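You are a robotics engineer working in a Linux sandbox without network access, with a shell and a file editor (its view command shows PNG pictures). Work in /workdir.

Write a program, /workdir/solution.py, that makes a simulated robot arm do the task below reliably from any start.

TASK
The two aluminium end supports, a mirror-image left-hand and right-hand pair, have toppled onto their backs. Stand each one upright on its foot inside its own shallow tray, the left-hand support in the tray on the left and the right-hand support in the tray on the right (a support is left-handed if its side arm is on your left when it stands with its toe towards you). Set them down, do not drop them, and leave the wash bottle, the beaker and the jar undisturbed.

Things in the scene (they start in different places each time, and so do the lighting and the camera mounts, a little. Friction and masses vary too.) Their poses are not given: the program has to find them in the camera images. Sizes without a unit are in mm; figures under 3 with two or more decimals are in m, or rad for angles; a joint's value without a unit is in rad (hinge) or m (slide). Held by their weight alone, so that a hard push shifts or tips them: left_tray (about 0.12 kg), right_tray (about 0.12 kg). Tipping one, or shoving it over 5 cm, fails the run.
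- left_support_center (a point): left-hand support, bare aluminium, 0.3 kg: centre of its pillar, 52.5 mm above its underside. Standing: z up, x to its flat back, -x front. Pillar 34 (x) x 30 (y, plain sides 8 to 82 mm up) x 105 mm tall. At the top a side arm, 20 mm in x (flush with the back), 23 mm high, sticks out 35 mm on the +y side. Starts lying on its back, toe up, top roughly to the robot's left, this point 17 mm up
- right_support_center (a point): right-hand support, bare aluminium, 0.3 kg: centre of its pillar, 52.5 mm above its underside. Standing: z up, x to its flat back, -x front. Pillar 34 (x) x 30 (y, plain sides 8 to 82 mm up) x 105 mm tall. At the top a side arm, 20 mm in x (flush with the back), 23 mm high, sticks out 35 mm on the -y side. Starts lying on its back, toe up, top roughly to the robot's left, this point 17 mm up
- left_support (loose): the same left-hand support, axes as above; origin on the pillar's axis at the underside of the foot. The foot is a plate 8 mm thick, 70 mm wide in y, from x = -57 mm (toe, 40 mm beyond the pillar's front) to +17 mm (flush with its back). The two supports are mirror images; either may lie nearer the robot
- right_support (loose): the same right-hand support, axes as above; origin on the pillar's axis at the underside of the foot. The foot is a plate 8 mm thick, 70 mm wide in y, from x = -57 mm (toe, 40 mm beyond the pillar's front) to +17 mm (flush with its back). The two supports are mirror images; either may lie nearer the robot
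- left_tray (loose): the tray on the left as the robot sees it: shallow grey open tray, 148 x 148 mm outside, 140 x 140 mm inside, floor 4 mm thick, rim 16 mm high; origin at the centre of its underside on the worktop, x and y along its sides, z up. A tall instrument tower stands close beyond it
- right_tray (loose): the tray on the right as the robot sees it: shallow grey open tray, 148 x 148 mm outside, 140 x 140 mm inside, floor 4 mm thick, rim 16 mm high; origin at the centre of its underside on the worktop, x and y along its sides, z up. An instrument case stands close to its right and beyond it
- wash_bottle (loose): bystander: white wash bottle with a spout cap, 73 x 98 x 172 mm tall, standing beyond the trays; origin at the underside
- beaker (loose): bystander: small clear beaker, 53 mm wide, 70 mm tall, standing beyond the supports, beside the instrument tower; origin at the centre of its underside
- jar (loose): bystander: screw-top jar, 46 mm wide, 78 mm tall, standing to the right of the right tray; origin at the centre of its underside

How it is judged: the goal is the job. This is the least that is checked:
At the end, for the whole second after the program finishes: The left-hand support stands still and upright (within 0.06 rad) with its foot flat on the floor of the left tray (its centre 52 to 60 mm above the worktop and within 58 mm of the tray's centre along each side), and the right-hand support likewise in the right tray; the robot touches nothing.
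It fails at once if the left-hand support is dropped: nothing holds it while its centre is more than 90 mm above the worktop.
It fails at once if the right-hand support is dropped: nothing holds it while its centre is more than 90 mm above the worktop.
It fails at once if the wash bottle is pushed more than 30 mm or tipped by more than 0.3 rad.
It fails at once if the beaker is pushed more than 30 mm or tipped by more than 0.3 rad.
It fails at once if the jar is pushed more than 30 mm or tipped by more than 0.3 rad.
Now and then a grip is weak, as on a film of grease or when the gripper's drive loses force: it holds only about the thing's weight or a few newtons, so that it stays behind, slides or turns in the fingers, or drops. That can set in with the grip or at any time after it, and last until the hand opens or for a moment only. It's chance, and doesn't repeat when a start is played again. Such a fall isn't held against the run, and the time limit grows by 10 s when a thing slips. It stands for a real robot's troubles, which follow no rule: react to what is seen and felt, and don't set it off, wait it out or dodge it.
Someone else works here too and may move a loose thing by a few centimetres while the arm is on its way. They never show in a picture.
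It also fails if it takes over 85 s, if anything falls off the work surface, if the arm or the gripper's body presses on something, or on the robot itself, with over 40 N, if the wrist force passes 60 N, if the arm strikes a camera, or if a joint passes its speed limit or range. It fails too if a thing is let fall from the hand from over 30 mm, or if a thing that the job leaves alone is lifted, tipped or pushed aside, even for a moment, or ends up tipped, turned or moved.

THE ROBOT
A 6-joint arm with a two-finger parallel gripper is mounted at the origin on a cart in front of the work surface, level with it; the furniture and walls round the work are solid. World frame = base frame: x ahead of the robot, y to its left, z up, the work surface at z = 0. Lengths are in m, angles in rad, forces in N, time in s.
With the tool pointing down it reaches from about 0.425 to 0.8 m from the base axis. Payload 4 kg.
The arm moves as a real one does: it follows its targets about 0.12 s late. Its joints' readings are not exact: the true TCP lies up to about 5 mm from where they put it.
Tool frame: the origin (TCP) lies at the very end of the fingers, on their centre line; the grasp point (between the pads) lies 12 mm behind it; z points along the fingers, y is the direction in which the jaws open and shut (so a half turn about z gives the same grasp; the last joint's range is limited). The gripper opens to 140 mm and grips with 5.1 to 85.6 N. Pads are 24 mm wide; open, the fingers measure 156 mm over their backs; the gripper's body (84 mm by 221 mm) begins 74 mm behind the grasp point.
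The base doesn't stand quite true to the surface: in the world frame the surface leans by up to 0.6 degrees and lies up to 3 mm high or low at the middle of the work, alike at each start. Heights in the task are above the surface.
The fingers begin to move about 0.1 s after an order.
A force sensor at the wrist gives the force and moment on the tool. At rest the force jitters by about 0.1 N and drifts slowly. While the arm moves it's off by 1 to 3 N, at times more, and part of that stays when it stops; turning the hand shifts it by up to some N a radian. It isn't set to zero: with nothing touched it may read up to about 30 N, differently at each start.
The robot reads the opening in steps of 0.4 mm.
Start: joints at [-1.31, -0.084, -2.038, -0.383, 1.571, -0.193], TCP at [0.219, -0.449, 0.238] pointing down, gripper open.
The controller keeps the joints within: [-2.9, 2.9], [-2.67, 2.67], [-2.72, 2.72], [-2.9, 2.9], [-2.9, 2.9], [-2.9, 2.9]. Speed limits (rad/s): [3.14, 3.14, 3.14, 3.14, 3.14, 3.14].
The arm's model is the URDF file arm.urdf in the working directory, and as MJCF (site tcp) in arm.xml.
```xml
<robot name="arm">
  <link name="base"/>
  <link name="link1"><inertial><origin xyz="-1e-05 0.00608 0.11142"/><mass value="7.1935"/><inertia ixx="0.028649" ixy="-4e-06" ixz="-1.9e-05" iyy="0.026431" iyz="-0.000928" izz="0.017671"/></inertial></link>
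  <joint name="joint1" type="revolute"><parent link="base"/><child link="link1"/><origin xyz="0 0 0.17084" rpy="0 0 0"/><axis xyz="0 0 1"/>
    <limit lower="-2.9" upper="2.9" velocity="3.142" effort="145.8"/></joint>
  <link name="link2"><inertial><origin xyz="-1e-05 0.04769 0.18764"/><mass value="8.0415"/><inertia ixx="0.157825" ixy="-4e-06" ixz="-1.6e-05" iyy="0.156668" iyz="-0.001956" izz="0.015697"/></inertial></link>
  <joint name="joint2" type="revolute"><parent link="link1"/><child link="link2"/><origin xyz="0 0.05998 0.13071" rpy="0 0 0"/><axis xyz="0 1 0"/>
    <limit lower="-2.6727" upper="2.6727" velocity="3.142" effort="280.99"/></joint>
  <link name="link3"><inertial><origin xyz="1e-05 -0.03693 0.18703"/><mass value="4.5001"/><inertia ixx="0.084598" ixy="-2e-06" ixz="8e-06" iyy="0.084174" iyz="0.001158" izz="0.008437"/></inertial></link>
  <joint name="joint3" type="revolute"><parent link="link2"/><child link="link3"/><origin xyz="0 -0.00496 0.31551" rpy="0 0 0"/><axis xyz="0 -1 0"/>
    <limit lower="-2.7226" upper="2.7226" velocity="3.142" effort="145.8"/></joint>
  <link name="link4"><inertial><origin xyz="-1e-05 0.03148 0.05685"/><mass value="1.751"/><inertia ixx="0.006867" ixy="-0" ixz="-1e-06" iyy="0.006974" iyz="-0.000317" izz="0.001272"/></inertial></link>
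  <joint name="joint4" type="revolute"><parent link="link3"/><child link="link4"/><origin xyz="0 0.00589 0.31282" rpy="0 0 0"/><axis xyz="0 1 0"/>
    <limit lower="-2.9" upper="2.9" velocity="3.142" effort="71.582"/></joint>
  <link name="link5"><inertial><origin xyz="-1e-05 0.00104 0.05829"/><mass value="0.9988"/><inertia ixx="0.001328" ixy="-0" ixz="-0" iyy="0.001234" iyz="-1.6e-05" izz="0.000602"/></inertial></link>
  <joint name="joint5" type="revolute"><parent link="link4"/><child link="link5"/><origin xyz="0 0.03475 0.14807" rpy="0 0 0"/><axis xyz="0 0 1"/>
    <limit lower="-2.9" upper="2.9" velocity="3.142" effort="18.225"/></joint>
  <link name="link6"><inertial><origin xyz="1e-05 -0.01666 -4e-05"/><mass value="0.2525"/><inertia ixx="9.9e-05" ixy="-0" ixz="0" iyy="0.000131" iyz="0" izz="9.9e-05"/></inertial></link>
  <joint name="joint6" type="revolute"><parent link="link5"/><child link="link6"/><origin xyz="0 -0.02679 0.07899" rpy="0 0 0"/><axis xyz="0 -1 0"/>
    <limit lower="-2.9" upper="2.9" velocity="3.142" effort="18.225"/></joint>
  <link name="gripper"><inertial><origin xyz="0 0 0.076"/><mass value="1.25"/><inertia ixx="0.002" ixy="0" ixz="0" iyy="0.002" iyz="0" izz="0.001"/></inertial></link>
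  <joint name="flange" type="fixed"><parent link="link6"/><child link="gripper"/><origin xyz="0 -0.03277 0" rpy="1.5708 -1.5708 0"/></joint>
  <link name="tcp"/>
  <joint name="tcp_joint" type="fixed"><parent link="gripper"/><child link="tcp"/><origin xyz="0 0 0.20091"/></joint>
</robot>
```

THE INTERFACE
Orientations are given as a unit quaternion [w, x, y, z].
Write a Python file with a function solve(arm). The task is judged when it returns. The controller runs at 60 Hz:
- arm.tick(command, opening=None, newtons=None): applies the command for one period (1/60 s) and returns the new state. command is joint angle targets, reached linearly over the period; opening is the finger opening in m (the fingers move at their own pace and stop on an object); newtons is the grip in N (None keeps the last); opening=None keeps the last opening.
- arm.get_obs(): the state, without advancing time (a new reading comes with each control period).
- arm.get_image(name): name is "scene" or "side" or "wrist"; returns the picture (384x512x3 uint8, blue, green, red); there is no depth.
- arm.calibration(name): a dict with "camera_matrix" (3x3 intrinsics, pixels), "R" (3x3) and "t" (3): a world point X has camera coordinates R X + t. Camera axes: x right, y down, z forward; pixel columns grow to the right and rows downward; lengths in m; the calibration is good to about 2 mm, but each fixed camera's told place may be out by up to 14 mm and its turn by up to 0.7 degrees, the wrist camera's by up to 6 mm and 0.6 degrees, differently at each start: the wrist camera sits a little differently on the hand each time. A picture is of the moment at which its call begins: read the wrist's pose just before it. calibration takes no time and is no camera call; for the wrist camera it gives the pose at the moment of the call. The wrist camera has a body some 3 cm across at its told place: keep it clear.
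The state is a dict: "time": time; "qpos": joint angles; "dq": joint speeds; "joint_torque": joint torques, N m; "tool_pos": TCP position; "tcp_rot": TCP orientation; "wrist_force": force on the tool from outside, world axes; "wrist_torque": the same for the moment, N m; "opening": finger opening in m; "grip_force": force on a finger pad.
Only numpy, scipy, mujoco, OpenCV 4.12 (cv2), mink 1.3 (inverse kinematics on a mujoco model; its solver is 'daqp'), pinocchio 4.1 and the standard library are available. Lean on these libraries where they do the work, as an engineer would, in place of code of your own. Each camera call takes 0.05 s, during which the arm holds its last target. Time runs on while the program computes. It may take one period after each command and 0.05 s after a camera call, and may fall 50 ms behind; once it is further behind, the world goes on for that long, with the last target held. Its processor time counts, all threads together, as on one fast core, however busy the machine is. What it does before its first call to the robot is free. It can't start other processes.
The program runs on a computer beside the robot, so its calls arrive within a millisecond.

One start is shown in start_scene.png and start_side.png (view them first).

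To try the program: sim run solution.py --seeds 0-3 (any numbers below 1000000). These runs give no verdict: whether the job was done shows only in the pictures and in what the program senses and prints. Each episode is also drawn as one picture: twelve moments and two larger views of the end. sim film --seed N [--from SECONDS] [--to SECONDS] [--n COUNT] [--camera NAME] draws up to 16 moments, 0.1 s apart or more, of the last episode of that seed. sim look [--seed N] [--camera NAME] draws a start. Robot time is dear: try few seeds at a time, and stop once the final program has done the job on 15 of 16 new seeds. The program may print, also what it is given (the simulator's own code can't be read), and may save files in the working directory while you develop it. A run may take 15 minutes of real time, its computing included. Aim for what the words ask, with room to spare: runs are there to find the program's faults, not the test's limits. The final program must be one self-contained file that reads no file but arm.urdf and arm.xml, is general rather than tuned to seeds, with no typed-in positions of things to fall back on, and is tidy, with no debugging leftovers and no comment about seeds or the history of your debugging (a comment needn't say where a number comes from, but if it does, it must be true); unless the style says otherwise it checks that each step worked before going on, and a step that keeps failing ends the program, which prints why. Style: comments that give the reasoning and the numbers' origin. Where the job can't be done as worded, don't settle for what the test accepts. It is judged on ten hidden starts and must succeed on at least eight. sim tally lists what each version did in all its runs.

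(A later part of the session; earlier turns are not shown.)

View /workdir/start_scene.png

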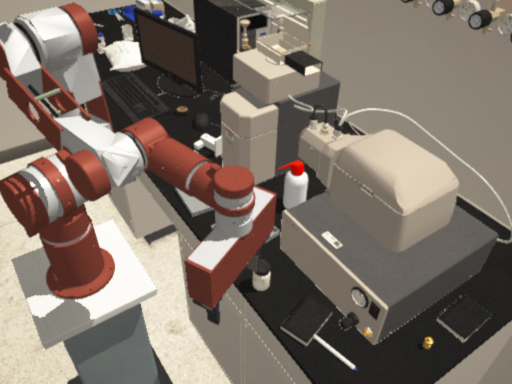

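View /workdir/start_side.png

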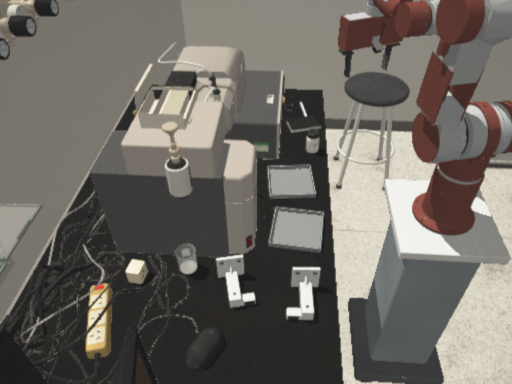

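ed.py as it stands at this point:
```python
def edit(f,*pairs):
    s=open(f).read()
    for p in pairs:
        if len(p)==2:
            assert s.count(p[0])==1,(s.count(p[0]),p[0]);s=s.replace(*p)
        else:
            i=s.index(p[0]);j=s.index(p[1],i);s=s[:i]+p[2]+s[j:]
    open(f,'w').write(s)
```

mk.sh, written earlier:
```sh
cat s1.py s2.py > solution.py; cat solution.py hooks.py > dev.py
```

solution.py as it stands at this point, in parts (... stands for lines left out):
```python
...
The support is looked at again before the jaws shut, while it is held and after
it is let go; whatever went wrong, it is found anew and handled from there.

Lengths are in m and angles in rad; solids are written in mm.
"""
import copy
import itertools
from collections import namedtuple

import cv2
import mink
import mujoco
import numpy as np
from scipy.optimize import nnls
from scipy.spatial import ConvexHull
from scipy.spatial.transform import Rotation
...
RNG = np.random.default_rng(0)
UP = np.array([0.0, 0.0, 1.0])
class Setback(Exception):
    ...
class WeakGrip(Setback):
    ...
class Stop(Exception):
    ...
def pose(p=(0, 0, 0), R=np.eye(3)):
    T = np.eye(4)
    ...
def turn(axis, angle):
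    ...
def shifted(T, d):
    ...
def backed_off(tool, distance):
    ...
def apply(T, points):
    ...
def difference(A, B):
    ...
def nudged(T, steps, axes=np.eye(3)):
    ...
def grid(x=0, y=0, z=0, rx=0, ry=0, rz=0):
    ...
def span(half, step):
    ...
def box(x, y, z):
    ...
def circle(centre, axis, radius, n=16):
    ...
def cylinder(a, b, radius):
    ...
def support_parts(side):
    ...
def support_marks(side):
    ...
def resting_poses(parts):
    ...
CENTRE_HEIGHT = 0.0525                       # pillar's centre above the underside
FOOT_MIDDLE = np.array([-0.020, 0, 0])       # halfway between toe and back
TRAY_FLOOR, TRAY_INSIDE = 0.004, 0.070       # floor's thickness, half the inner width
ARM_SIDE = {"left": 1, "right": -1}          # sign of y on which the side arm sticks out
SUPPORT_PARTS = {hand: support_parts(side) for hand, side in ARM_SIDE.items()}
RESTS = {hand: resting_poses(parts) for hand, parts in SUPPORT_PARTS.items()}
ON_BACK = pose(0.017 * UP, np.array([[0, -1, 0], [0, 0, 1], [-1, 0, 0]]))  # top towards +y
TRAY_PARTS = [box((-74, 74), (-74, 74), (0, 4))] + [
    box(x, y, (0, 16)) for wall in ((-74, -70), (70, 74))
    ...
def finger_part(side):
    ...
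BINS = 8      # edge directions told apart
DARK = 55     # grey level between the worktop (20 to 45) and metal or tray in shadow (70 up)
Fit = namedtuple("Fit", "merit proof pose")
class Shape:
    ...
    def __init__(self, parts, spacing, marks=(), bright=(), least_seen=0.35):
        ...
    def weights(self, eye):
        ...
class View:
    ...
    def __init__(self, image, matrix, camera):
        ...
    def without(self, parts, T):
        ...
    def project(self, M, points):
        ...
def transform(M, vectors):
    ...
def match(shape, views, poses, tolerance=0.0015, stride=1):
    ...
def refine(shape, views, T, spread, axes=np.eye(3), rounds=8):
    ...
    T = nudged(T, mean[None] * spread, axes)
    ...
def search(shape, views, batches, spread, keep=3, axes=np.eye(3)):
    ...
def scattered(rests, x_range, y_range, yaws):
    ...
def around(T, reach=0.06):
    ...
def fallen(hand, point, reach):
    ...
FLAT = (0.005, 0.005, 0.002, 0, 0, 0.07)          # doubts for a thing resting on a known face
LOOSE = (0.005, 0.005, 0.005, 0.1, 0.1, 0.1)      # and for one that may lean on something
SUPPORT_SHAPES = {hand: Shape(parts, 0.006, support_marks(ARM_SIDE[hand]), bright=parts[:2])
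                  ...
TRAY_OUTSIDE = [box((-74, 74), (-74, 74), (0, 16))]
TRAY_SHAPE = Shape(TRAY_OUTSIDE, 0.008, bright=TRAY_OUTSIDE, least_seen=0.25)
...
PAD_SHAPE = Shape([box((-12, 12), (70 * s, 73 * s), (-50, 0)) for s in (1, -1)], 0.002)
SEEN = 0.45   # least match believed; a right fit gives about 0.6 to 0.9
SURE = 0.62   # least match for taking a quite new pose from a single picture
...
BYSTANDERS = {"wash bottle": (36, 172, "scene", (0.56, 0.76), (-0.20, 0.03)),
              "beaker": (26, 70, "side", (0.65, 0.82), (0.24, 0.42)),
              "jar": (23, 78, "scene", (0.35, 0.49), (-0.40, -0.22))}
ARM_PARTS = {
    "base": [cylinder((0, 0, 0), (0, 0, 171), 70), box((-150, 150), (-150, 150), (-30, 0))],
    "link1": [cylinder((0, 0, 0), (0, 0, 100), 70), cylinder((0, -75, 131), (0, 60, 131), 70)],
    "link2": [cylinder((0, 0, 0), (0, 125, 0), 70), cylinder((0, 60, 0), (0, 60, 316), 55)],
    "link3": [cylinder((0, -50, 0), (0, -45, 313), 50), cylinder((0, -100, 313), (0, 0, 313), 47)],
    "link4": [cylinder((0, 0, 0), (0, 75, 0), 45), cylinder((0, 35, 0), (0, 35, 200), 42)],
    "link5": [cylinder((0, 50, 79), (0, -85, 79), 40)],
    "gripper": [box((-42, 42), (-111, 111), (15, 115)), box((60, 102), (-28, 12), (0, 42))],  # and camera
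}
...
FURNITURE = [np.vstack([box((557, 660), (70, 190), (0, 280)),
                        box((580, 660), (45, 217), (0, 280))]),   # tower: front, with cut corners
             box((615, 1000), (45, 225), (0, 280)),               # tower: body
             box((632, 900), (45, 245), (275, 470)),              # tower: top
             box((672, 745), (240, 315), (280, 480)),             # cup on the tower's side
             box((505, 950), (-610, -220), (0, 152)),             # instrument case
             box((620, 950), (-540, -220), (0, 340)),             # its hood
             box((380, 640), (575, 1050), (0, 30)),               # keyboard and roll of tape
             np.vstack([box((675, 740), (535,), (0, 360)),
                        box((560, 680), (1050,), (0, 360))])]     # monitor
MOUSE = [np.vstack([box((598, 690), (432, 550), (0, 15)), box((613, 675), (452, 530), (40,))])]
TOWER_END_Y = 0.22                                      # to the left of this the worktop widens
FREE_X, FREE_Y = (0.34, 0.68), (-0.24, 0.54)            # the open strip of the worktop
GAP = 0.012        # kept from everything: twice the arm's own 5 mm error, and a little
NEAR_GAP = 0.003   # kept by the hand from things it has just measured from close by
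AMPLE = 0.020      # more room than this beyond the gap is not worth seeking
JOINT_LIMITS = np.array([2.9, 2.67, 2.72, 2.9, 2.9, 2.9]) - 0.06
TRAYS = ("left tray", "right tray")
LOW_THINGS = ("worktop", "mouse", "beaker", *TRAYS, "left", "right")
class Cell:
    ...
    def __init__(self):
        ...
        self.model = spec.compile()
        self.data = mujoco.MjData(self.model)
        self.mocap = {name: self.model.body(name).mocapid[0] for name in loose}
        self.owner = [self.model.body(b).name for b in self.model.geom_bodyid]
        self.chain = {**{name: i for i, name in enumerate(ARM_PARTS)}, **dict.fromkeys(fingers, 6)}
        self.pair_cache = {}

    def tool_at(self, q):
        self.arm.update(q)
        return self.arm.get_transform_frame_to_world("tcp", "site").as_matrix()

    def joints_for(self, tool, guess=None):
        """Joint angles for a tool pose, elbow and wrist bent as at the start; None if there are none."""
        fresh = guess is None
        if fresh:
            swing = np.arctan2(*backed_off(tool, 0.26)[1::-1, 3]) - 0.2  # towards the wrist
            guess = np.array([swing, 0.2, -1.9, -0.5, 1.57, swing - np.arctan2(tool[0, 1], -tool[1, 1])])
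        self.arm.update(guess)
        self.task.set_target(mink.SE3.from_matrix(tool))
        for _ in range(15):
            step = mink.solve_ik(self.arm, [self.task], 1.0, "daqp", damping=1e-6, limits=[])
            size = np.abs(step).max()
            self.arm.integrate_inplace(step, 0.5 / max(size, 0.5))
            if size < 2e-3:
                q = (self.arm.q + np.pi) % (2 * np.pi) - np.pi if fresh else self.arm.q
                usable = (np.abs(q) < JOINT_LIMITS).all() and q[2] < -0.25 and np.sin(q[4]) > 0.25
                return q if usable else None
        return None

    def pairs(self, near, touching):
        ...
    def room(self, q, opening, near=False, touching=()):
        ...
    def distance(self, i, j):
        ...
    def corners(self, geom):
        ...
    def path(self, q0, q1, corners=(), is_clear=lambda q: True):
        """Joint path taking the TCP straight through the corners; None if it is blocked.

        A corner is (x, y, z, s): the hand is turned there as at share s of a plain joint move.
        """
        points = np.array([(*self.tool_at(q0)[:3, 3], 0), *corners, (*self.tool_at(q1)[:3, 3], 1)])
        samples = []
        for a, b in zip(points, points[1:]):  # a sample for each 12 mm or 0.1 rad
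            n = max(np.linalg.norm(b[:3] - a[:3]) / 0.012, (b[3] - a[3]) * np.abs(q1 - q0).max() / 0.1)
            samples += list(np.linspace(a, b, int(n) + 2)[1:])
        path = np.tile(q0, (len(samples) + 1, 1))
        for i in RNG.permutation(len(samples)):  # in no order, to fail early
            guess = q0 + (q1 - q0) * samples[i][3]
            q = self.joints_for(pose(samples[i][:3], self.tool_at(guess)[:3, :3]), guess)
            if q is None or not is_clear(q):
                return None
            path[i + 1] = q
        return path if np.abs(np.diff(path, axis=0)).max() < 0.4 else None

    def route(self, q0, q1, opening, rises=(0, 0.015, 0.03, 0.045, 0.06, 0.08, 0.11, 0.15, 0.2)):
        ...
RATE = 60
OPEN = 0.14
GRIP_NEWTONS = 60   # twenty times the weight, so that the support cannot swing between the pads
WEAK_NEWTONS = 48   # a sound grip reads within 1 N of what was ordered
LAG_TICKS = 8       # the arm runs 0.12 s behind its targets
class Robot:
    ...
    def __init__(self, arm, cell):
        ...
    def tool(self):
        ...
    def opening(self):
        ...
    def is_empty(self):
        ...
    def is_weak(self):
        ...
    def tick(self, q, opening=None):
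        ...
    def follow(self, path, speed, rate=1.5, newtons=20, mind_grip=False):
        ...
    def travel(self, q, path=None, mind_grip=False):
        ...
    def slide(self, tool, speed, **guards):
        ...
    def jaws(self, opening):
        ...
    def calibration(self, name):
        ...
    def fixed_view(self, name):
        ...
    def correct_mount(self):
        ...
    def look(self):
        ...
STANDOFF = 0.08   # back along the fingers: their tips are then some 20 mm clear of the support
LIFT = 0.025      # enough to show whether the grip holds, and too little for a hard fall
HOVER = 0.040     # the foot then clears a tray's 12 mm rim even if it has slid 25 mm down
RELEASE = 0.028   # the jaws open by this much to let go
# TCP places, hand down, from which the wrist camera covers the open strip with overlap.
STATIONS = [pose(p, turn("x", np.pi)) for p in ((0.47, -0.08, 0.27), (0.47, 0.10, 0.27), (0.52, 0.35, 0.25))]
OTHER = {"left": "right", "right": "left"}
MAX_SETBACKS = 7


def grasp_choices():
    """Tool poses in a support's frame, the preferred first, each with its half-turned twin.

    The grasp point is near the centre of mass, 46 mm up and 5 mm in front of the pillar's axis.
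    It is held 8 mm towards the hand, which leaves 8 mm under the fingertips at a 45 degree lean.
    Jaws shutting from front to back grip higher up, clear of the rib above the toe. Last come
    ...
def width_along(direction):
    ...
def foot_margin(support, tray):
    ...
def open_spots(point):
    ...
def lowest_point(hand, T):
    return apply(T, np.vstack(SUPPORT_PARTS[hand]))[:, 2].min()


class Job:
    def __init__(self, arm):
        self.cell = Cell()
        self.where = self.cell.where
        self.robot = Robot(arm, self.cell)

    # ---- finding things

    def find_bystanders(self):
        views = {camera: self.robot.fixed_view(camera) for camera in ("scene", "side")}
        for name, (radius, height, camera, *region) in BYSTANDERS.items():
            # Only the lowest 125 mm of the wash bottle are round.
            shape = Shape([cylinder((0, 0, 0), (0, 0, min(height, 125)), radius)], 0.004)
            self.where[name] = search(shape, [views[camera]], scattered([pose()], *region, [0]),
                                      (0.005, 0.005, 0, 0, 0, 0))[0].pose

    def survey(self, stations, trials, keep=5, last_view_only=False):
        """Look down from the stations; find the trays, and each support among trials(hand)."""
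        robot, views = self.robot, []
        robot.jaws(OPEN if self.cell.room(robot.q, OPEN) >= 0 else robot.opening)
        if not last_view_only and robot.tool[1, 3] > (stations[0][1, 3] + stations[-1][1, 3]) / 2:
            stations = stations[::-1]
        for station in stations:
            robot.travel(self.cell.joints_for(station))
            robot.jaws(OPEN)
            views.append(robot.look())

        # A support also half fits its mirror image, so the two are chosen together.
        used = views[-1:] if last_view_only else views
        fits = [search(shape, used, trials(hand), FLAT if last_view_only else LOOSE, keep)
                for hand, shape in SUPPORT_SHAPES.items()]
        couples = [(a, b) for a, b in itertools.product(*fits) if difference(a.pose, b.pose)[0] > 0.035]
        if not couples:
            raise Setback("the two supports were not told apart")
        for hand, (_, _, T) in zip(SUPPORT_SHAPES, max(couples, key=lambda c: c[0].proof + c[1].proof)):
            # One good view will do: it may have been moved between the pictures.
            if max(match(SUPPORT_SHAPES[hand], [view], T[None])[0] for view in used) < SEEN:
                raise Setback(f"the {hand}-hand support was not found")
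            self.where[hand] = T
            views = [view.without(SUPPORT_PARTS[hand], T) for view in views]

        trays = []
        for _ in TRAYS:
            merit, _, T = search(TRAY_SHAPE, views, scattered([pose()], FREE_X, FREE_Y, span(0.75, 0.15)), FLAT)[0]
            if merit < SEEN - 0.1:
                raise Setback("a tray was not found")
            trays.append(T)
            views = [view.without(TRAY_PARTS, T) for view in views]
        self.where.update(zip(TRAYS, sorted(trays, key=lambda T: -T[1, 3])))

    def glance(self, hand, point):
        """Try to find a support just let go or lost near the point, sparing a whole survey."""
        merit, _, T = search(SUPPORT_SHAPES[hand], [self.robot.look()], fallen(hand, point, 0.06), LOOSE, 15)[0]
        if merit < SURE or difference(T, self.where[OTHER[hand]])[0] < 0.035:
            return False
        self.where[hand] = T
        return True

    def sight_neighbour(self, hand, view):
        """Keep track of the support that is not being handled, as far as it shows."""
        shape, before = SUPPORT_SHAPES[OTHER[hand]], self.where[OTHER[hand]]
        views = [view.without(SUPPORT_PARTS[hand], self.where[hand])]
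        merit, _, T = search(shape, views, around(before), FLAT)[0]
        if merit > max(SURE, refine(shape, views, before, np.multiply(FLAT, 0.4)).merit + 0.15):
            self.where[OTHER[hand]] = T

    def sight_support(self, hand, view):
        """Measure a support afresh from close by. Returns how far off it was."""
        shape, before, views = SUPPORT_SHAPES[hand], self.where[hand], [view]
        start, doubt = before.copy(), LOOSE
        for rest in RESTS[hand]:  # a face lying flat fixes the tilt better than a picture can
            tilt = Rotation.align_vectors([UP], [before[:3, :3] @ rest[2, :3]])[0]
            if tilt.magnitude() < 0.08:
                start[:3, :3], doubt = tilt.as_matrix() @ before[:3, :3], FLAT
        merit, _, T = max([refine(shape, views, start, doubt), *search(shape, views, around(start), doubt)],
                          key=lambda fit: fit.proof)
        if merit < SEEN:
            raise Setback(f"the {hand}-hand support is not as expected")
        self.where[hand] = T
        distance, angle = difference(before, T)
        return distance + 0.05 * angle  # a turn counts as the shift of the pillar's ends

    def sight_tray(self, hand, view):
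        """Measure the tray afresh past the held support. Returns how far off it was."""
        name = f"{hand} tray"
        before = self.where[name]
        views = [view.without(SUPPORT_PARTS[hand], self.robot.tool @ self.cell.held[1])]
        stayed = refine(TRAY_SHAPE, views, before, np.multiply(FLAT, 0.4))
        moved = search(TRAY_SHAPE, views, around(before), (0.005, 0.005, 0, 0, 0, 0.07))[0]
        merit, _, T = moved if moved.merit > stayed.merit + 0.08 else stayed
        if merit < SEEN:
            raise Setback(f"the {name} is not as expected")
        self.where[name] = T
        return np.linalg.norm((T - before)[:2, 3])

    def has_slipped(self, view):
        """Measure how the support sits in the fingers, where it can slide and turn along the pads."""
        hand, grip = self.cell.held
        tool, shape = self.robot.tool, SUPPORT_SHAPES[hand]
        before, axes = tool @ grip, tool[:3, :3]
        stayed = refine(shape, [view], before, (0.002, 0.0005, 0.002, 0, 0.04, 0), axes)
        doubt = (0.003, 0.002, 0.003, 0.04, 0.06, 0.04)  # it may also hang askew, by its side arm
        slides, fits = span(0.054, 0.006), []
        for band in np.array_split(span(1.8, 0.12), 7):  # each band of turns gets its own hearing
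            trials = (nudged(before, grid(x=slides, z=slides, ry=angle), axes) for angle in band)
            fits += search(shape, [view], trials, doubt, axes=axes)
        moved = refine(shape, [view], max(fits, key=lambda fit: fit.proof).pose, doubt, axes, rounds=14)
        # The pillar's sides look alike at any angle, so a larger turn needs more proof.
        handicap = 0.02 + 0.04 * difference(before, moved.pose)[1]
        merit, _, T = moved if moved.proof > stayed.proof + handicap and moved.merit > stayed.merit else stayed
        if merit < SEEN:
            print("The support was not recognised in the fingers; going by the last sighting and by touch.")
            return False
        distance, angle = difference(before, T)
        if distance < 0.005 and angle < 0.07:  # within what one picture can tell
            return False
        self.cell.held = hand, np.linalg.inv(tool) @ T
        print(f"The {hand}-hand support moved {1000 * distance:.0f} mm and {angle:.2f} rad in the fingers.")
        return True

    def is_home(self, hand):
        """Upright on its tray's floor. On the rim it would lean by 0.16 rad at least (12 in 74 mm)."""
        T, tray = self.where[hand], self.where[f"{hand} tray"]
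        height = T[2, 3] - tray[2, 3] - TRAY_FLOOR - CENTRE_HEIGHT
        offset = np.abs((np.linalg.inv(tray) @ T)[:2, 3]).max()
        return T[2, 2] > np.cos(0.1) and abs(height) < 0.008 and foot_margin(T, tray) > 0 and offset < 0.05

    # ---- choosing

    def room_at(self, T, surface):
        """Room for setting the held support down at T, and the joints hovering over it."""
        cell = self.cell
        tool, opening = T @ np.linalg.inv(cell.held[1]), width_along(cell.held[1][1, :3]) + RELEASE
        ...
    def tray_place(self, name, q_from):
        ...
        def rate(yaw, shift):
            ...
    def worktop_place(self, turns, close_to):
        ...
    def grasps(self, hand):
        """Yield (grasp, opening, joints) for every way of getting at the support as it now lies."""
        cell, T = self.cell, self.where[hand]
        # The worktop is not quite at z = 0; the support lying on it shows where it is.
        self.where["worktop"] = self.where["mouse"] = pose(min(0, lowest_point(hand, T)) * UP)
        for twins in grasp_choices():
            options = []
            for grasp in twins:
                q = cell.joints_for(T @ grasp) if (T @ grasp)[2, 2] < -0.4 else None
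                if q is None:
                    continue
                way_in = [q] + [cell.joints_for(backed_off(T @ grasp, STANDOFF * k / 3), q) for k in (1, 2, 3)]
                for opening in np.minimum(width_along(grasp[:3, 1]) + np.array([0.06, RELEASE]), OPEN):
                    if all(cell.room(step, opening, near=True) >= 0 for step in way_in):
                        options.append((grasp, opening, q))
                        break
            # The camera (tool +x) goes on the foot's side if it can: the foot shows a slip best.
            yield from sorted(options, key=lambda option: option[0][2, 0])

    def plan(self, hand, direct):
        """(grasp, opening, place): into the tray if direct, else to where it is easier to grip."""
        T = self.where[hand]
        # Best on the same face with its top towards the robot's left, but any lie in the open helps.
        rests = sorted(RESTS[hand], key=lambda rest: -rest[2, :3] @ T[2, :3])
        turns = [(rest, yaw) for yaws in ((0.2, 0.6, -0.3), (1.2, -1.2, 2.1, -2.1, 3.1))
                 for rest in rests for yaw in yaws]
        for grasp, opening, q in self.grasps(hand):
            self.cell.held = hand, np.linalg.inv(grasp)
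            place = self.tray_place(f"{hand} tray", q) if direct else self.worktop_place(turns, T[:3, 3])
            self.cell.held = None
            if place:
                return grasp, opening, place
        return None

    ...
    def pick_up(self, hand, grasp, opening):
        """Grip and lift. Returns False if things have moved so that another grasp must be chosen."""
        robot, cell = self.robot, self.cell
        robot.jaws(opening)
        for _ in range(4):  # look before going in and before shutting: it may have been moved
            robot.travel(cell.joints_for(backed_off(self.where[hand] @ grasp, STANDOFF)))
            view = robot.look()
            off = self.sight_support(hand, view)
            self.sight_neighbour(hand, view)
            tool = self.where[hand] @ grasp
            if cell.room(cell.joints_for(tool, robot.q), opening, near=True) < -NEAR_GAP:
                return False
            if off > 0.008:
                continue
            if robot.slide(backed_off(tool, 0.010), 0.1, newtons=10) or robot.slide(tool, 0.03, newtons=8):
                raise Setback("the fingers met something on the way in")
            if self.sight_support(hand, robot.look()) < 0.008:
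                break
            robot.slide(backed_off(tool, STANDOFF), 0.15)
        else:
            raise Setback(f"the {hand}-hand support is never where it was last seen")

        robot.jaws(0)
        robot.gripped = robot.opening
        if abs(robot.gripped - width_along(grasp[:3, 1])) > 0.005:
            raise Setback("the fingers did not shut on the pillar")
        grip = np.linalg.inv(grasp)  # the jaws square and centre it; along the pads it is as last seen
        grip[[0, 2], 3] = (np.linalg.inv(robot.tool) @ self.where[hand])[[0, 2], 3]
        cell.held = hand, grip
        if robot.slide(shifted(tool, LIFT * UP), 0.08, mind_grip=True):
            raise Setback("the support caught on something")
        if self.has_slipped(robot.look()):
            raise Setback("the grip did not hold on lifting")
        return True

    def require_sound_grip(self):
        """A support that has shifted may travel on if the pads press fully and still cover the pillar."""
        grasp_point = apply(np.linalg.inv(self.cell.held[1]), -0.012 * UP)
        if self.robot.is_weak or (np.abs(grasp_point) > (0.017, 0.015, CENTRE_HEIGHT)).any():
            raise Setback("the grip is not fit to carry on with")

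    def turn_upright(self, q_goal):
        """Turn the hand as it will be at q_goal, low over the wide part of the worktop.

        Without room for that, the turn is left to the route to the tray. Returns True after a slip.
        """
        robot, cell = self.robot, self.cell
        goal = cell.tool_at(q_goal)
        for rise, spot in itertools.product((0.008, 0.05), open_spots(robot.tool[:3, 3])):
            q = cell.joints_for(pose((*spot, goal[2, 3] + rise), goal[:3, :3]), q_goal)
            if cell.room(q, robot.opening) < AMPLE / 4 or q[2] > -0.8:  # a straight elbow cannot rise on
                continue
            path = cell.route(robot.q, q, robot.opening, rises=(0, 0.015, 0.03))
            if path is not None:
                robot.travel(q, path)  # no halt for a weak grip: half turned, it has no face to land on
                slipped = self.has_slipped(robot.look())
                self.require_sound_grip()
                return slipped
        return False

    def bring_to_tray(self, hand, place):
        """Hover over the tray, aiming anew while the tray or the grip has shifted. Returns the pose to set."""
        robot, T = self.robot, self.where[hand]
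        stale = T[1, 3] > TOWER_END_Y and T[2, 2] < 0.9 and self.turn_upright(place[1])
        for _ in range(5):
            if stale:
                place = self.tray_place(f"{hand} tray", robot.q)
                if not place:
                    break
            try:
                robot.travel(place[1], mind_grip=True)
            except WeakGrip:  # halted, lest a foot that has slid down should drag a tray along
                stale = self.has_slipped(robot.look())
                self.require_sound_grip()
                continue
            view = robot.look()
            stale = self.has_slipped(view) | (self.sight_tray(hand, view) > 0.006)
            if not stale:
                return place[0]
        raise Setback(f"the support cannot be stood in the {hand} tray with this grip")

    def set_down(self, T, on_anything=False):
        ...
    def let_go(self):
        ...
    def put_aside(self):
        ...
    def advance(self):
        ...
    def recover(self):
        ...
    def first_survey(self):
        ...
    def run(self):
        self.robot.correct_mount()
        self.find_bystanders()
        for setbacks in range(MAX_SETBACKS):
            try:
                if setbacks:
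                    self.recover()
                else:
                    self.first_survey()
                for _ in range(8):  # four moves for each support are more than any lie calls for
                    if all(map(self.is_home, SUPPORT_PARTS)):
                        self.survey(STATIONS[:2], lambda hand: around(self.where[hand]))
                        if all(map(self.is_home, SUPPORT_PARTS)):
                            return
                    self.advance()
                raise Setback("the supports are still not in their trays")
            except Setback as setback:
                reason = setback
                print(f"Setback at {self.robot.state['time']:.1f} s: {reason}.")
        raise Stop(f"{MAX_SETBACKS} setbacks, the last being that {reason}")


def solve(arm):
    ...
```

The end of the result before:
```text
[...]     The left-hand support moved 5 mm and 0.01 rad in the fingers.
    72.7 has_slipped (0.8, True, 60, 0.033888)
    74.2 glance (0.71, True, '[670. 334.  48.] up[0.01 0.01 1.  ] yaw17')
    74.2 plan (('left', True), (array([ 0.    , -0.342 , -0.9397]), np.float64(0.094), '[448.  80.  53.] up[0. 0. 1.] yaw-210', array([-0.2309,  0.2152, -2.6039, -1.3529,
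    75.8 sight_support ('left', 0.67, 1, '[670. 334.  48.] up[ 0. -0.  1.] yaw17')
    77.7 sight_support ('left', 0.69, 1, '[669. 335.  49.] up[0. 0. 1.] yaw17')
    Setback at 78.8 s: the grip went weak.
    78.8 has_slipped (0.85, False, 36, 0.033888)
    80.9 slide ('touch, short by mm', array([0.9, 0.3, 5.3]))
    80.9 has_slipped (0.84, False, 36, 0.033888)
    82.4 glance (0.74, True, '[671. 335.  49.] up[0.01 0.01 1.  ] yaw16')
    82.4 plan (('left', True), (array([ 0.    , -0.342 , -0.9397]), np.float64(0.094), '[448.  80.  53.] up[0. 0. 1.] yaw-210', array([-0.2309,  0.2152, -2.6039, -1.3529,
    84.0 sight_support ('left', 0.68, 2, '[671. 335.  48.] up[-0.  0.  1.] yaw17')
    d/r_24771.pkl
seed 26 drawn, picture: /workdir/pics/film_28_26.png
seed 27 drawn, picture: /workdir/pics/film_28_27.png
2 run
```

```bash
cd /workdir; python3 - <<'E'
from ed import edit
edit('s2.py',
("np.array([0.06, RELEASE])","np.array([0.08, 0.055, RELEASE])"),
("0.010), 0.1, newtons=10)","0.010), 0.07, newtons=10)"),
('    def plan(self','''    def turn_path(self, q_from, q_goal, opening):
        """A path that turns the hand as it will be at q_goal, low over the wide part of the worktop."""
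        cell = self.cell
        point, goal = cell.tool_at(q_from)[:3, 3], cell.tool_at(q_goal)
        if point[1] > TOWER_END_Y:
            for rise, spot in itertools.product((0.008, 0.05), open_spots(point)):
                q = cell.joints_for(pose((*spot, goal[2, 3] + rise), goal[:3, :3]), q_goal)
                if cell.room(q, opening) > AMPLE / 4 and q[2] < -0.8:  # a straight elbow could not rise on
                    path = cell.route(q_from, q, opening, rises=(0, 0.015, 0.03))
                    if path is not None:
                        return path
        return None

    def has_routes(self, q, opening, q_goal, direct):
        """Whether the hand can get to the grasp at q and take the support from there to q_goal."""
        cell, tool = self.cell, self.cell.tool_at(q)
        width = width_along(cell.held[1][1, :3])
        start = cell.joints_for(shifted(tool, LIFT * UP), q)
        if cell.room(start, width, near=True, touching=LOW_THINGS) < -GAP / 2:
            return False
        path = self.turn_path(start, q_goal, width) if direct else None
        if cell.route(start if path is None else path[-1], q_goal, width) is None:
            return False
        with cell.holding(None):
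            return cell.route(self.robot.q, cell.joints_for(backed_off(tool, STANDOFF), q), opening) is not None

    def plan(self'''),
('            self.cell.held = hand, np.linalg.inv(grasp)\n            place','        return None\n\n    # ---- acting','''            with self.cell.holding((hand, np.linalg.inv(grasp))):
                place = self.tray_place(f"{hand} tray", q) if direct else self.worktop_place(turns, T[:3, 3])
                if place and self.has_routes(q, opening, place[1], direct):
                    return grasp, opening, place
'''),
('    def tool_at(self','''    @contextmanager
    def holding(self, held):
        """Suppose, for planning, that the hand holds this."""
        real, self.held = self.held, held
        yield
        self.held = real

    def tool_at(self'''),
('    def turn_upright','        for _ in range(5):\n            if stale','''    def bring_to_tray(self, hand, place):
        """Hover over the tray, aiming anew while the tray or the grip has shifted. Returns the pose to set."""
        robot, stale = self.robot, False
        path = self.turn_path(robot.q, place[1], robot.opening)
        if path is not None:  # else the turn is made on the way
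            robot.travel(path[-1], path)  # no halt for a weak grip: half turned, it has no face to land on
            stale = self.has_slipped(robot.look())
            self.require_sound_grip()
'''),
('''                    if all(map(self.is_home, SUPPORT_PARTS)):
                        self.survey(STATIONS[:2], lambda hand: around(self.where[hand]))
                        if all(map(self.is_home, SUPPORT_PARTS)):
                            return
''','''                    if self.is_done():
                        return
'''),
('    # ---- choosing','''    def is_done(self):
        """Each support was checked as it was let go; time allowing, both are checked again from above."""
        if all(map(self.is_home, SUPPORT_PARTS)) and self.robot.state["time"] < LAST_LOOK_BY:
            self.survey(STATIONS[:2], lambda hand: around(self.where[hand]))
        return all(map(self.is_home, SUPPORT_PARTS))

    # ---- choosing'''),
("MAX_SETBACKS = 7\n","MAX_SETBACKS = 7\nLAST_LOOK_BY = 77  # s; the last look takes about 4 of the 85 s allowed\n"))
edit('s1.py',("from collections import namedtuple\n","from collections import namedtuple\nfrom contextlib import contextmanager\n"))
E
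sh mk.sh; export OPENBLAS_NUM_THREADS=1; python3 t2.py 0 50 > o1 & python3 t2.py 50 100 > o2 &  python3 t2.py 0 80 w >o3; wait; cat o1 o2| awk '/FAIL/ || $11>0.16 || $8>2.2 || $4>2'; grep -c FAIL o3; grep route o3; awk '$8>4' o3; sed -n '/^# -*.the job/,$p' solution.py
```

```text
1
# ------------------------------------------------------------------- the job

STANDOFF = 0.08   # back along the fingers: their tips are then some 20 mm clear of the support
LIFT = 0.025      # enough to show whether the grip holds, and too little for a hard fall
HOVER = 0.040     # the foot then clears a tray's 12 mm rim even if it has slid 25 mm down
RELEASE = 0.028   # the jaws open by this much to let go
# TCP places, hand down, from which the wrist camera covers the open strip with overlap.
STATIONS = [pose(p, turn("x", np.pi)) for p in ((0.47, -0.08, 0.27), (0.47, 0.10, 0.27), (0.52, 0.35, 0.25))]
OTHER = {"left": "right", "right": "left"}
MAX_SETBACKS = 7
LAST_LOOK_BY = 77  # s; the last look takes about 4 of the 85 s allowed


def grasp_choices():
    """Tool poses in a support's frame, the preferred first, each with its half-turned twin.

    The grasp point is near the centre of mass, 46 mm up and 5 mm in front of the pillar's axis.
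    It is held 8 mm towards the hand, which leaves 8 mm under the fingertips at a 45 degree lean.
    Jaws shutting from front to back grip higher up, clear of the rib above the toe. Last come
    grasps from end to end, for a support that has fallen where the wide hand fits no other way.
    """
    for lean in np.radians([45, 37, 53, 29, 20, 70, 90, 0, -20]):
        for side in np.radians([0, 180, 90, -90]):
            across_sides = abs(np.cos(side)) > 0.5
            R = turn("z", side) @ turn("y", np.pi / 2 + lean)
            point = turn("z", side) @ ((-0.008, 0, -0.005) if across_sides else (-0.003, 0, 0.010))
            yield [pose(point + 0.012 * R[:, 2], R @ turn("z", twin)) for twin in (0, np.pi)]
    for side in np.radians([0, 180, 90, -90, 30, -30, 60, -60, 120, -120]):
        R = turn("z", side) @ turn("y", np.pi / 2)  # the fingertips reach to the pillar's axis
        yield [pose(R=R @ turn("z", twin)) for twin in (np.pi / 2, -np.pi / 2)]


def width_along(direction):
    """The pillar's size along one of its own axes."""
    return np.abs(direction) @ (0.034, 0.030, 0.105)


def foot_margin(support, tray):
    """Least distance from the foot's corners to the inside of the tray's rim."""
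    corners = apply(np.linalg.inv(tray) @ support, SUPPORT_PARTS["left"][1])
    return TRAY_INSIDE - np.abs(corners[:, :2]).max()


def open_spots(point):
    """The point's own (x, y), then places on the wide part of the worktop, the nearest first."""
    spots = [point[:2], *itertools.product((0.45, 0.51, 0.56), (0.28, 0.34, 0.40))]
    return sorted(spots, key=lambda spot: np.linalg.norm(spot - point[:2]))


def lowest_point(hand, T):
    return apply(T, np.vstack(SUPPORT_PARTS[hand]))[:, 2].min()


class Job:
    def __init__(self, arm):
        self.cell = Cell()
        self.where = self.cell.where
        self.robot = Robot(arm, self.cell)

    # ---- finding things

    def find_bystanders(self):
        views = {camera: self.robot.fixed_view(camera) for camera in ("scene", "side")}
        for name, (radius, height, camera, *region) in BYSTANDERS.items():
            # Only the lowest 125 mm of the wash bottle are round.
            shape = Shape([cylinder((0, 0, 0), (0, 0, min(height, 125)), radius)], 0.004)
            self.where[name] = search(shape, [views[camera]], scattered([pose()], *region, [0]),
                                      (0.005, 0.005, 0, 0, 0, 0))[0].pose

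    def survey(self, stations, trials, keep=5, last_view_only=False):
        """Look down from the stations; find the trays, and each support among trials(hand)."""
        robot, views = self.robot, []
        robot.jaws(OPEN if self.cell.room(robot.q, OPEN) >= 0 else robot.opening)
        if not last_view_only and robot.tool[1, 3] > (stations[0][1, 3] + stations[-1][1, 3]) / 2:
            stations = stations[::-1]
        for station in stations:
            robot.travel(self.cell.joints_for(station))
            robot.jaws(OPEN)
            views.append(robot.look())

        # A support also half fits its mirror image, so the two are chosen together.
        used = views[-1:] if last_view_only else views
        fits = [search(shape, used, trials(hand), FLAT if last_view_only else LOOSE, keep)
                for hand, shape in SUPPORT_SHAPES.items()]
        couples = [(a, b) for a, b in itertools.product(*fits) if difference(a.pose, b.pose)[0] > 0.035]
        if not couples:
            raise Setback("the two supports were not told apart")
        for hand, (_, _, T) in zip(SUPPORT_SHAPES, max(couples, key=lambda c: c[0].proof + c[1].proof)):
            # One good view will do: it may have been moved between the pictures.
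            if max(match(SUPPORT_SHAPES[hand], [view], T[None])[0] for view in used) < SEEN:
                raise Setback(f"the {hand}-hand support was not found")
            self.where[hand] = T
            views = [view.without(SUPPORT_PARTS[hand], T) for view in views]

        trays = []
        for _ in TRAYS:
            merit, _, T = search(TRAY_SHAPE, views, scattered([pose()], FREE_X, FREE_Y, span(0.75, 0.15)), FLAT)[0]
            if merit < SEEN - 0.1:
                raise Setback("a tray was not found")
            trays.append(T)
            views = [view.without(TRAY_PARTS, T) for view in views]
        self.where.update(zip(TRAYS, sorted(trays, key=lambda T: -T[1, 3])))

    def glance(self, hand, point):
        """Try to find a support just let go or lost near the point, sparing a whole survey."""
        merit, _, T = search(SUPPORT_SHAPES[hand], [self.robot.look()], fallen(hand, point, 0.06), LOOSE, 15)[0]
        if merit < SURE or difference(T, self.where[OTHER[hand]])[0] < 0.035:
            return False
        self.where[hand] = T
        return True

    def sight_neighbour(self, hand, view):
        """Keep track of the support that is not being handled, as far as it shows."""
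        shape, before = SUPPORT_SHAPES[OTHER[hand]], self.where[OTHER[hand]]
        views = [view.without(SUPPORT_PARTS[hand], self.where[hand])]
        merit, _, T = search(shape, views, around(before), FLAT)[0]
        if merit > max(SURE, refine(shape, views, before, np.multiply(FLAT, 0.4)).merit + 0.15):
            self.where[OTHER[hand]] = T

    def sight_support(self, hand, view):
        """Measure a support afresh from close by. Returns how far off it was."""
        shape, before, views = SUPPORT_SHAPES[hand], self.where[hand], [view]
        start, doubt = before.copy(), LOOSE
        for rest in RESTS[hand]:  # a face lying flat fixes the tilt better than a picture can
            tilt = Rotation.align_vectors([UP], [before[:3, :3] @ rest[2, :3]])[0]
            if tilt.magnitude() < 0.08:
                start[:3, :3], doubt = tilt.as_matrix() @ before[:3, :3], FLAT
        merit, _, T = max([refine(shape, views, start, doubt), *search(shape, views, around(start), doubt)],
                          key=lambda fit: fit.proof)
        if merit < SEEN:
            raise Setback(f"the {hand}-hand support is not as expected")
        self.where[hand] = T
        distance, angle = difference(before, T)
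        return distance + 0.05 * angle  # a turn counts as the shift of the pillar's ends

    def sight_tray(self, hand, view):
        """Measure the tray afresh past the held support. Returns how far off it was."""
        name = f"{hand} tray"
        before = self.where[name]
        views = [view.without(SUPPORT_PARTS[hand], self.robot.tool @ self.cell.held[1])]
        stayed = refine(TRAY_SHAPE, views, before, np.multiply(FLAT, 0.4))
        moved = search(TRAY_SHAPE, views, around(before), (0.005, 0.005, 0, 0, 0, 0.07))[0]
        merit, _, T = moved if moved.merit > stayed.merit + 0.08 else stayed
        if merit < SEEN:
            raise Setback(f"the {name} is not as expected")
        self.where[name] = T
        return np.linalg.norm((T - before)[:2, 3])

    def has_slipped(self, view):
        """Measure how the support sits in the fingers, where it can slide and turn along the pads."""
        hand, grip = self.cell.held
        tool, shape = self.robot.tool, SUPPORT_SHAPES[hand]
        before, axes = tool @ grip, tool[:3, :3]
        stayed = refine(shape, [view], before, (0.002, 0.0005, 0.002, 0, 0.04, 0), axes)
        doubt = (0.003, 0.002, 0.003, 0.04, 0.06, 0.04)  # it may also hang askew, by its side arm
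        slides, fits = span(0.054, 0.006), []
        for band in np.array_split(span(1.8, 0.12), 7):  # each band of turns gets its own hearing
            trials = (nudged(before, grid(x=slides, z=slides, ry=angle), axes) for angle in band)
            fits += search(shape, [view], trials, doubt, axes=axes)
        moved = refine(shape, [view], max(fits, key=lambda fit: fit.proof).pose, doubt, axes, rounds=14)
        # The pillar's sides look alike at any angle, so a larger turn needs more proof.
        handicap = 0.02 + 0.04 * difference(before, moved.pose)[1]
        merit, _, T = moved if moved.proof > stayed.proof + handicap and moved.merit > stayed.merit else stayed
        if merit < SEEN:
            print("The support was not recognised in the fingers; going by the last sighting and by touch.")
            return False
        distance, angle = difference(before, T)
        if distance < 0.005 and angle < 0.07:  # within what one picture can tell
            return False
        self.cell.held = hand, np.linalg.inv(tool) @ T
        print(f"The {hand}-hand support moved {1000 * distance:.0f} mm and {angle:.2f} rad in the fingers.")
        return True

    def is_home(self, hand):
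        """Upright on its tray's floor. On the rim it would lean by 0.16 rad at least (12 in 74 mm)."""
        T, tray = self.where[hand], self.where[f"{hand} tray"]
        height = T[2, 3] - tray[2, 3] - TRAY_FLOOR - CENTRE_HEIGHT
        offset = np.abs((np.linalg.inv(tray) @ T)[:2, 3]).max()
        return T[2, 2] > np.cos(0.1) and abs(height) < 0.008 and foot_margin(T, tray) > 0 and offset < 0.05

    def is_done(self):
        """Each support was checked as it was let go; time allowing, both are checked again from above."""
        if all(map(self.is_home, SUPPORT_PARTS)) and self.robot.state["time"] < LAST_LOOK_BY:
            self.survey(STATIONS[:2], lambda hand: around(self.where[hand]))
        return all(map(self.is_home, SUPPORT_PARTS))

    # ---- choosing

    def room_at(self, T, surface):
        """Room for setting the held support down at T, and the joints hovering over it."""
        cell = self.cell
        tool, opening = T @ np.linalg.inv(cell.held[1]), width_along(cell.held[1][1, :3]) + RELEASE
        q = cell.joints_for(tool) if tool[2, 2] < -0.2 else None
        room = cell.room(q, opening, touching=("worktop", surface))
        if room < 0:
            return room, None
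        above, away = (cell.joints_for(other, q) for other in (shifted(tool, HOVER * UP), backed_off(tool, STANDOFF)))
        return min(room, *(cell.room(other, opening, touching=LOW_THINGS) for other in (above, away))), above

    def tray_place(self, name, q_from):
        """(pose, hovering joints) for the held support in a tray, far from both rim and obstacles."""
        tray, pointing = self.where[name], self.cell.tool_at(q_from)[:3, 2]

        def rate(yaw, shift):
            R = turn("z", yaw)
            T = pose(tray[:3, 3] - R @ FOOT_MIDDLE + (shift, 0, TRAY_FLOOR + CENTRE_HEIGHT), R)
            room, q = self.room_at(T, name)
            if room < 0:
                return -np.inf, None
            swing = np.linalg.norm(self.cell.tool_at(q)[:3, 2] - pointing)
            return room + 0.3 * foot_margin(T, tray) - 0.015 * swing, (T, q)

        return max((rate(yaw, shift) for yaw in np.radians(np.arange(0, 360, 10)) for shift in (0, -0.008, 0.008)),
                   key=lambda option: option[0])[1]

    def worktop_place(self, turns, close_to):
        """(pose, hovering joints) on bare worktop, for the first (resting pose, yaw) that has room."""
        for (rest, yaw), spot in itertools.product(turns, open_spots(close_to)):
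            T = pose((*spot, 0), turn("z", yaw)) @ rest
            room, q = self.room_at(T, "worktop")
            if room >= 0:
                return T, q
        return None

    def grasps(self, hand):
        """Yield (grasp, opening, joints) for every way of getting at the support as it now lies."""
        cell, T = self.cell, self.where[hand]
        # The worktop is not quite at z = 0; the support lying on it shows where it is.
        self.where["worktop"] = self.where["mouse"] = pose(min(0, lowest_point(hand, T)) * UP)
        for twins in grasp_choices():
            options = []
            for grasp in twins:
                q = cell.joints_for(T @ grasp) if (T @ grasp)[2, 2] < -0.4 else None
                if q is None:
                    continue
                way_in = [q] + [cell.joints_for(backed_off(T @ grasp, STANDOFF * k / 3), q) for k in (1, 2, 3)]
                for opening in np.minimum(width_along(grasp[:3, 1]) + np.array([0.08, 0.055, RELEASE]), OPEN):
                    if all(cell.room(step, opening, near=True) >= 0 for step in way_in):
                        options.append((grasp, opening, q))
                        break
            # The camera (tool +x) goes on the foot's side if it can: the foot shows a slip best.
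            yield from sorted(options, key=lambda option: option[0][2, 0])

    def turn_path(self, q_from, q_goal, opening):
        """A path that turns the hand as it will be at q_goal, low over the wide part of the worktop."""
        cell = self.cell
        point, goal = cell.tool_at(q_from)[:3, 3], cell.tool_at(q_goal)
        if point[1] > TOWER_END_Y:
            for rise, spot in itertools.product((0.008, 0.05), open_spots(point)):
                q = cell.joints_for(pose((*spot, goal[2, 3] + rise), goal[:3, :3]), q_goal)
                if cell.room(q, opening) > AMPLE / 4 and q[2] < -0.8:  # a straight elbow could not rise on
                    path = cell.route(q_from, q, opening, rises=(0, 0.015, 0.03))
                    if path is not None:
                        return path
        return None

    def has_routes(self, q, opening, q_goal, direct):
        """Whether the hand can get to the grasp at q and take the support from there to q_goal."""
        cell, tool = self.cell, self.cell.tool_at(q)
        width = width_along(cell.held[1][1, :3])
        start = cell.joints_for(shifted(tool, LIFT * UP), q)
        if cell.room(start, width, near=True, touching=LOW_THINGS) < -GAP / 2:
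            return False
        path = self.turn_path(start, q_goal, width) if direct else None
        if cell.route(start if path is None else path[-1], q_goal, width) is None:
            return False
        with cell.holding(None):
            return cell.route(self.robot.q, cell.joints_for(backed_off(tool, STANDOFF), q), opening) is not None

    def plan(self, hand, direct):
        """(grasp, opening, place): into the tray if direct, else to where it is easier to grip."""
        T = self.where[hand]
        # Best on the same face with its top towards the robot's left, but any lie in the open helps.
        rests = sorted(RESTS[hand], key=lambda rest: -rest[2, :3] @ T[2, :3])
        turns = [(rest, yaw) for yaws in ((0.2, 0.6, -0.3), (1.2, -1.2, 2.1, -2.1, 3.1))
                 for rest in rests for yaw in yaws]
        for grasp, opening, q in self.grasps(hand):
            with self.cell.holding((hand, np.linalg.inv(grasp))):
                place = self.tray_place(f"{hand} tray", q) if direct else self.worktop_place(turns, T[:3, 3])
                if place and self.has_routes(q, opening, place[1], direct):
                    return grasp, opening, place
        return None

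    # ---- acting

    def pick_up(self, hand, grasp, opening):
        """Grip and lift. Returns False if things have moved so that another grasp must be chosen."""
        robot, cell = self.robot, self.cell
        robot.jaws(opening)
        for _ in range(4):  # look before going in and before shutting: it may have been moved
            robot.travel(cell.joints_for(backed_off(self.where[hand] @ grasp, STANDOFF)))
            view = robot.look()
            off = self.sight_support(hand, view)
            self.sight_neighbour(hand, view)
            tool = self.where[hand] @ grasp
            if cell.room(cell.joints_for(tool, robot.q), opening, near=True) < -NEAR_GAP:
                return False
            if off > 0.008:
                continue
            if robot.slide(backed_off(tool, 0.010), 0.07, newtons=10) or robot.slide(tool, 0.03, newtons=8):
                raise Setback("the fingers met something on the way in")
            if self.sight_support(hand, robot.look()) < 0.008:
                break
            robot.slide(backed_off(tool, STANDOFF), 0.15)
        else:
            raise Setback(f"the {hand}-hand support is never where it was last seen")

        robot.jaws(0)
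        robot.gripped = robot.opening
        if abs(robot.gripped - width_along(grasp[:3, 1])) > 0.005:
            raise Setback("the fingers did not shut on the pillar")
        grip = np.linalg.inv(grasp)  # the jaws square and centre it; along the pads it is as last seen
        grip[[0, 2], 3] = (np.linalg.inv(robot.tool) @ self.where[hand])[[0, 2], 3]
        cell.held = hand, grip
        if robot.slide(shifted(tool, LIFT * UP), 0.08, mind_grip=True):
            raise Setback("the support caught on something")
        if self.has_slipped(robot.look()):
            raise Setback("the grip did not hold on lifting")
        return True

    def require_sound_grip(self):
        """A support that has shifted may travel on if the pads press fully and still cover the pillar."""
        grasp_point = apply(np.linalg.inv(self.cell.held[1]), -0.012 * UP)
        if self.robot.is_weak or (np.abs(grasp_point) > (0.017, 0.015, CENTRE_HEIGHT)).any():
            raise Setback("the grip is not fit to carry on with")

    def bring_to_tray(self, hand, place):
        """Hover over the tray, aiming anew while the tray or the grip has shifted. Returns the pose to set."""
        robot, stale = self.robot, False
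        path = self.turn_path(robot.q, place[1], robot.opening)
        if path is not None:  # else the turn is made on the way
            robot.travel(path[-1], path)  # no halt for a weak grip: half turned, it has no face to land on
            stale = self.has_slipped(robot.look())
            self.require_sound_grip()
        for _ in range(5):
            if stale:
                place = self.tray_place(f"{hand} tray", robot.q)
                if not place:
                    break
            try:
                robot.travel(place[1], mind_grip=True)
            except WeakGrip:  # halted, lest a foot that has slid down should drag a tray along
                stale = self.has_slipped(robot.look())
                self.require_sound_grip()
                continue
            view = robot.look()
            stale = self.has_slipped(view) | (self.sight_tray(hand, view) > 0.006)
            if not stale:
                return place[0]
        raise Setback(f"the support cannot be stood in the {hand} tray with this grip")

    def set_down(self, T, on_anything=False):
        """Lower the held support to T until the wrist feels it land, then let go and draw back."""
        robot, (hand, grip) = self.robot, self.cell.held
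        tool = T @ np.linalg.inv(grip)
        # The last 8 mm go slowly, as the arm runs on for 0.12 s. Going 8 mm past covers the arm's and
        # the worktop's errors; a weak grip gets half that, or the fingers would slide on to the worktop.
        past = 0.004 if robot.is_weak else 0.008
        if robot.tool[2, 3] > tool[2, 3] + 0.010 and robot.slide(shifted(tool, 0.008 * UP), 0.035, newtons=6):
            robot.slide(shifted(robot.tool, 0.003 * UP), 0.035)  # an early touch: back off and feel again
        landed = robot.slide(shifted(tool, -past * UP), 0.010, newtons=4.5)  # 1.5 times its weight
        self.has_slipped(robot.look())
        self.where[hand] = robot.tool @ self.cell.held[1]
        # A weak grip gives way before the landing can be felt; then the picture has to show it.
        height = lowest_point(hand, self.where[hand]) - lowest_point(hand, T)
        if height > (0.010 if landed else 0.005) and not (landed and on_anything):
            raise Setback("the support did not land where it should")
        self.let_go()

    def let_go(self):
        robot, cell = self.robot, self.cell
        cell.held = None
        robot.jaws(min(OPEN, max(robot.gripped + RELEASE, robot.opening)))
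        least = min(0, cell.room(robot.q, robot.opening, near=True))
        for tool in (backed_off(robot.tool, STANDOFF), shifted(robot.tool, STANDOFF * UP)):
            if cell.room(cell.joints_for(tool, robot.q), robot.opening, near=True) >= least:
                robot.slide(tool, 0.15)
                return

    def put_aside(self):
        """Set the held support down at the nearest flat place, on the face that takes least turning."""
        robot = self.robot
        self.has_slipped(robot.look())
        hand, grip = self.cell.held
        T = robot.tool @ grip
        turns = sorted(itertools.product(RESTS[hand], np.radians(np.arange(0, 360, 20))),
                       key=lambda option: difference(T, pose(R=turn("z", option[1])) @ option[0])[1])
        tray = min(TRAYS, key=lambda name: difference(T, self.where[name])[0])
        over_tray = foot_margin(T, self.where[tray]) > 0.003
        floor = self.where[tray][2, 3] + TRAY_FLOOR if over_tray else self.where["worktop"][2, 3]
        target = shifted(T, (floor - lowest_point(hand, T)) * UP)
        # Straight down will do if it has not left its spot; it must do if there is nowhere better.
        distance, angle = difference(target, self.where[hand])
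        if distance > 0.025 or angle > 0.7:
            places = filter(None, [self.worktop_place(turns[:12], T[:3, 3]), self.tray_place(tray, robot.q)])
            place = min(places, key=lambda place: np.dot(difference(T, place[0]), (1, 0.05)), default=None)
            if place:
                target = place[0]
                robot.travel(place[1])
        self.set_down(target, on_anything=True)

    def advance(self):
        """Handle one support; the right first, so that none has to be carried over a standing one."""
        for direct, hand in itertools.product((True, False), ("right", "left")):
            plan = None if self.is_home(hand) else self.plan(hand, direct)
            if plan:
                break
        else:
            raise Setback("no grasp has room")
        grasp, opening, place = plan
        if not self.pick_up(hand, grasp, opening):
            return
        if direct:
            self.set_down(self.bring_to_tray(hand, place))
        else:
            self.robot.travel(place[1], mind_grip=True)
            if self.has_slipped(self.robot.look()):
                raise Setback("the grip did not hold on the way")
            self.set_down(place[0])
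        self.sight_support(hand, self.robot.look())

    def recover(self):
        """Empty the hand, then find the supports wherever and however they lie."""
        robot, held = self.robot, self.cell.held
        if held and not robot.is_empty:
            self.put_aside()
        elif held or robot.tool[2, 3] < 0.2:  # low enough to have a support between the fingers
            if held:
                self.where[held[0]] = pose((*robot.tool[:2, 3], CENTRE_HEIGHT), (robot.tool @ held[1])[:3, :3])
            self.let_go()
        if TRAYS[0] not in self.where:
            self.first_survey()
        elif not (held and self.glance(held[0], self.where[held[0]][:3, 3])):
            reach = {hand: 0.05 if held and hand != held[0] else 0.12 for hand in SUPPORT_PARTS}
            self.survey(STATIONS, lambda hand: fallen(hand, self.where[hand][:3, 3], reach[hand]), keep=25)

    def first_survey(self):
        """Both supports start on their backs, in the last station's view; one picture cannot go stale."""
        self.survey(STATIONS, lambda hand: scattered([ON_BACK], FREE_X, FREE_Y, span(1.2, 0.2)), last_view_only=True)

    def run(self):
        self.robot.correct_mount()
        self.find_bystanders()
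        for setbacks in range(MAX_SETBACKS):
            try:
                if setbacks:
                    self.recover()
                else:
                    self.first_survey()
                for _ in range(8):  # four moves for each support are more than any lie calls for
                    if self.is_done():
                        return
                    self.advance()
                raise Setback("the supports are still not in their trays")
            except Setback as setback:
                reason = setback
                print(f"Setback at {self.robot.state['time']:.1f} s: {reason}.")
        raise Stop(f"{MAX_SETBACKS} setbacks, the last being that {reason}")


def solve(arm):
    try:
        Job(arm).run()
        print("Both supports were seen standing in their trays.")
    except Stop as stop:
        print(f"Giving up: {stop}.")
Traceback (most recent call last):
  File "/workdir/t2.py", line 42, in <module>
    for s in range(int(sys.argv[1]),int(sys.argv[2])):trial(s,len(sys.argv)>3)
                                                      ~~~~~^^^^^^^^^^^^^^^^^^^
  File "/workdir/t2.py", line 34, in trial
    w['left']=pose(p,turn('z',yaw))@RESTS['left'][k];info=(k,np.array(p),round(yaw,1))
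                                    ~~~~~~~~~~~~~^^^
IndexError: list index out of range
```

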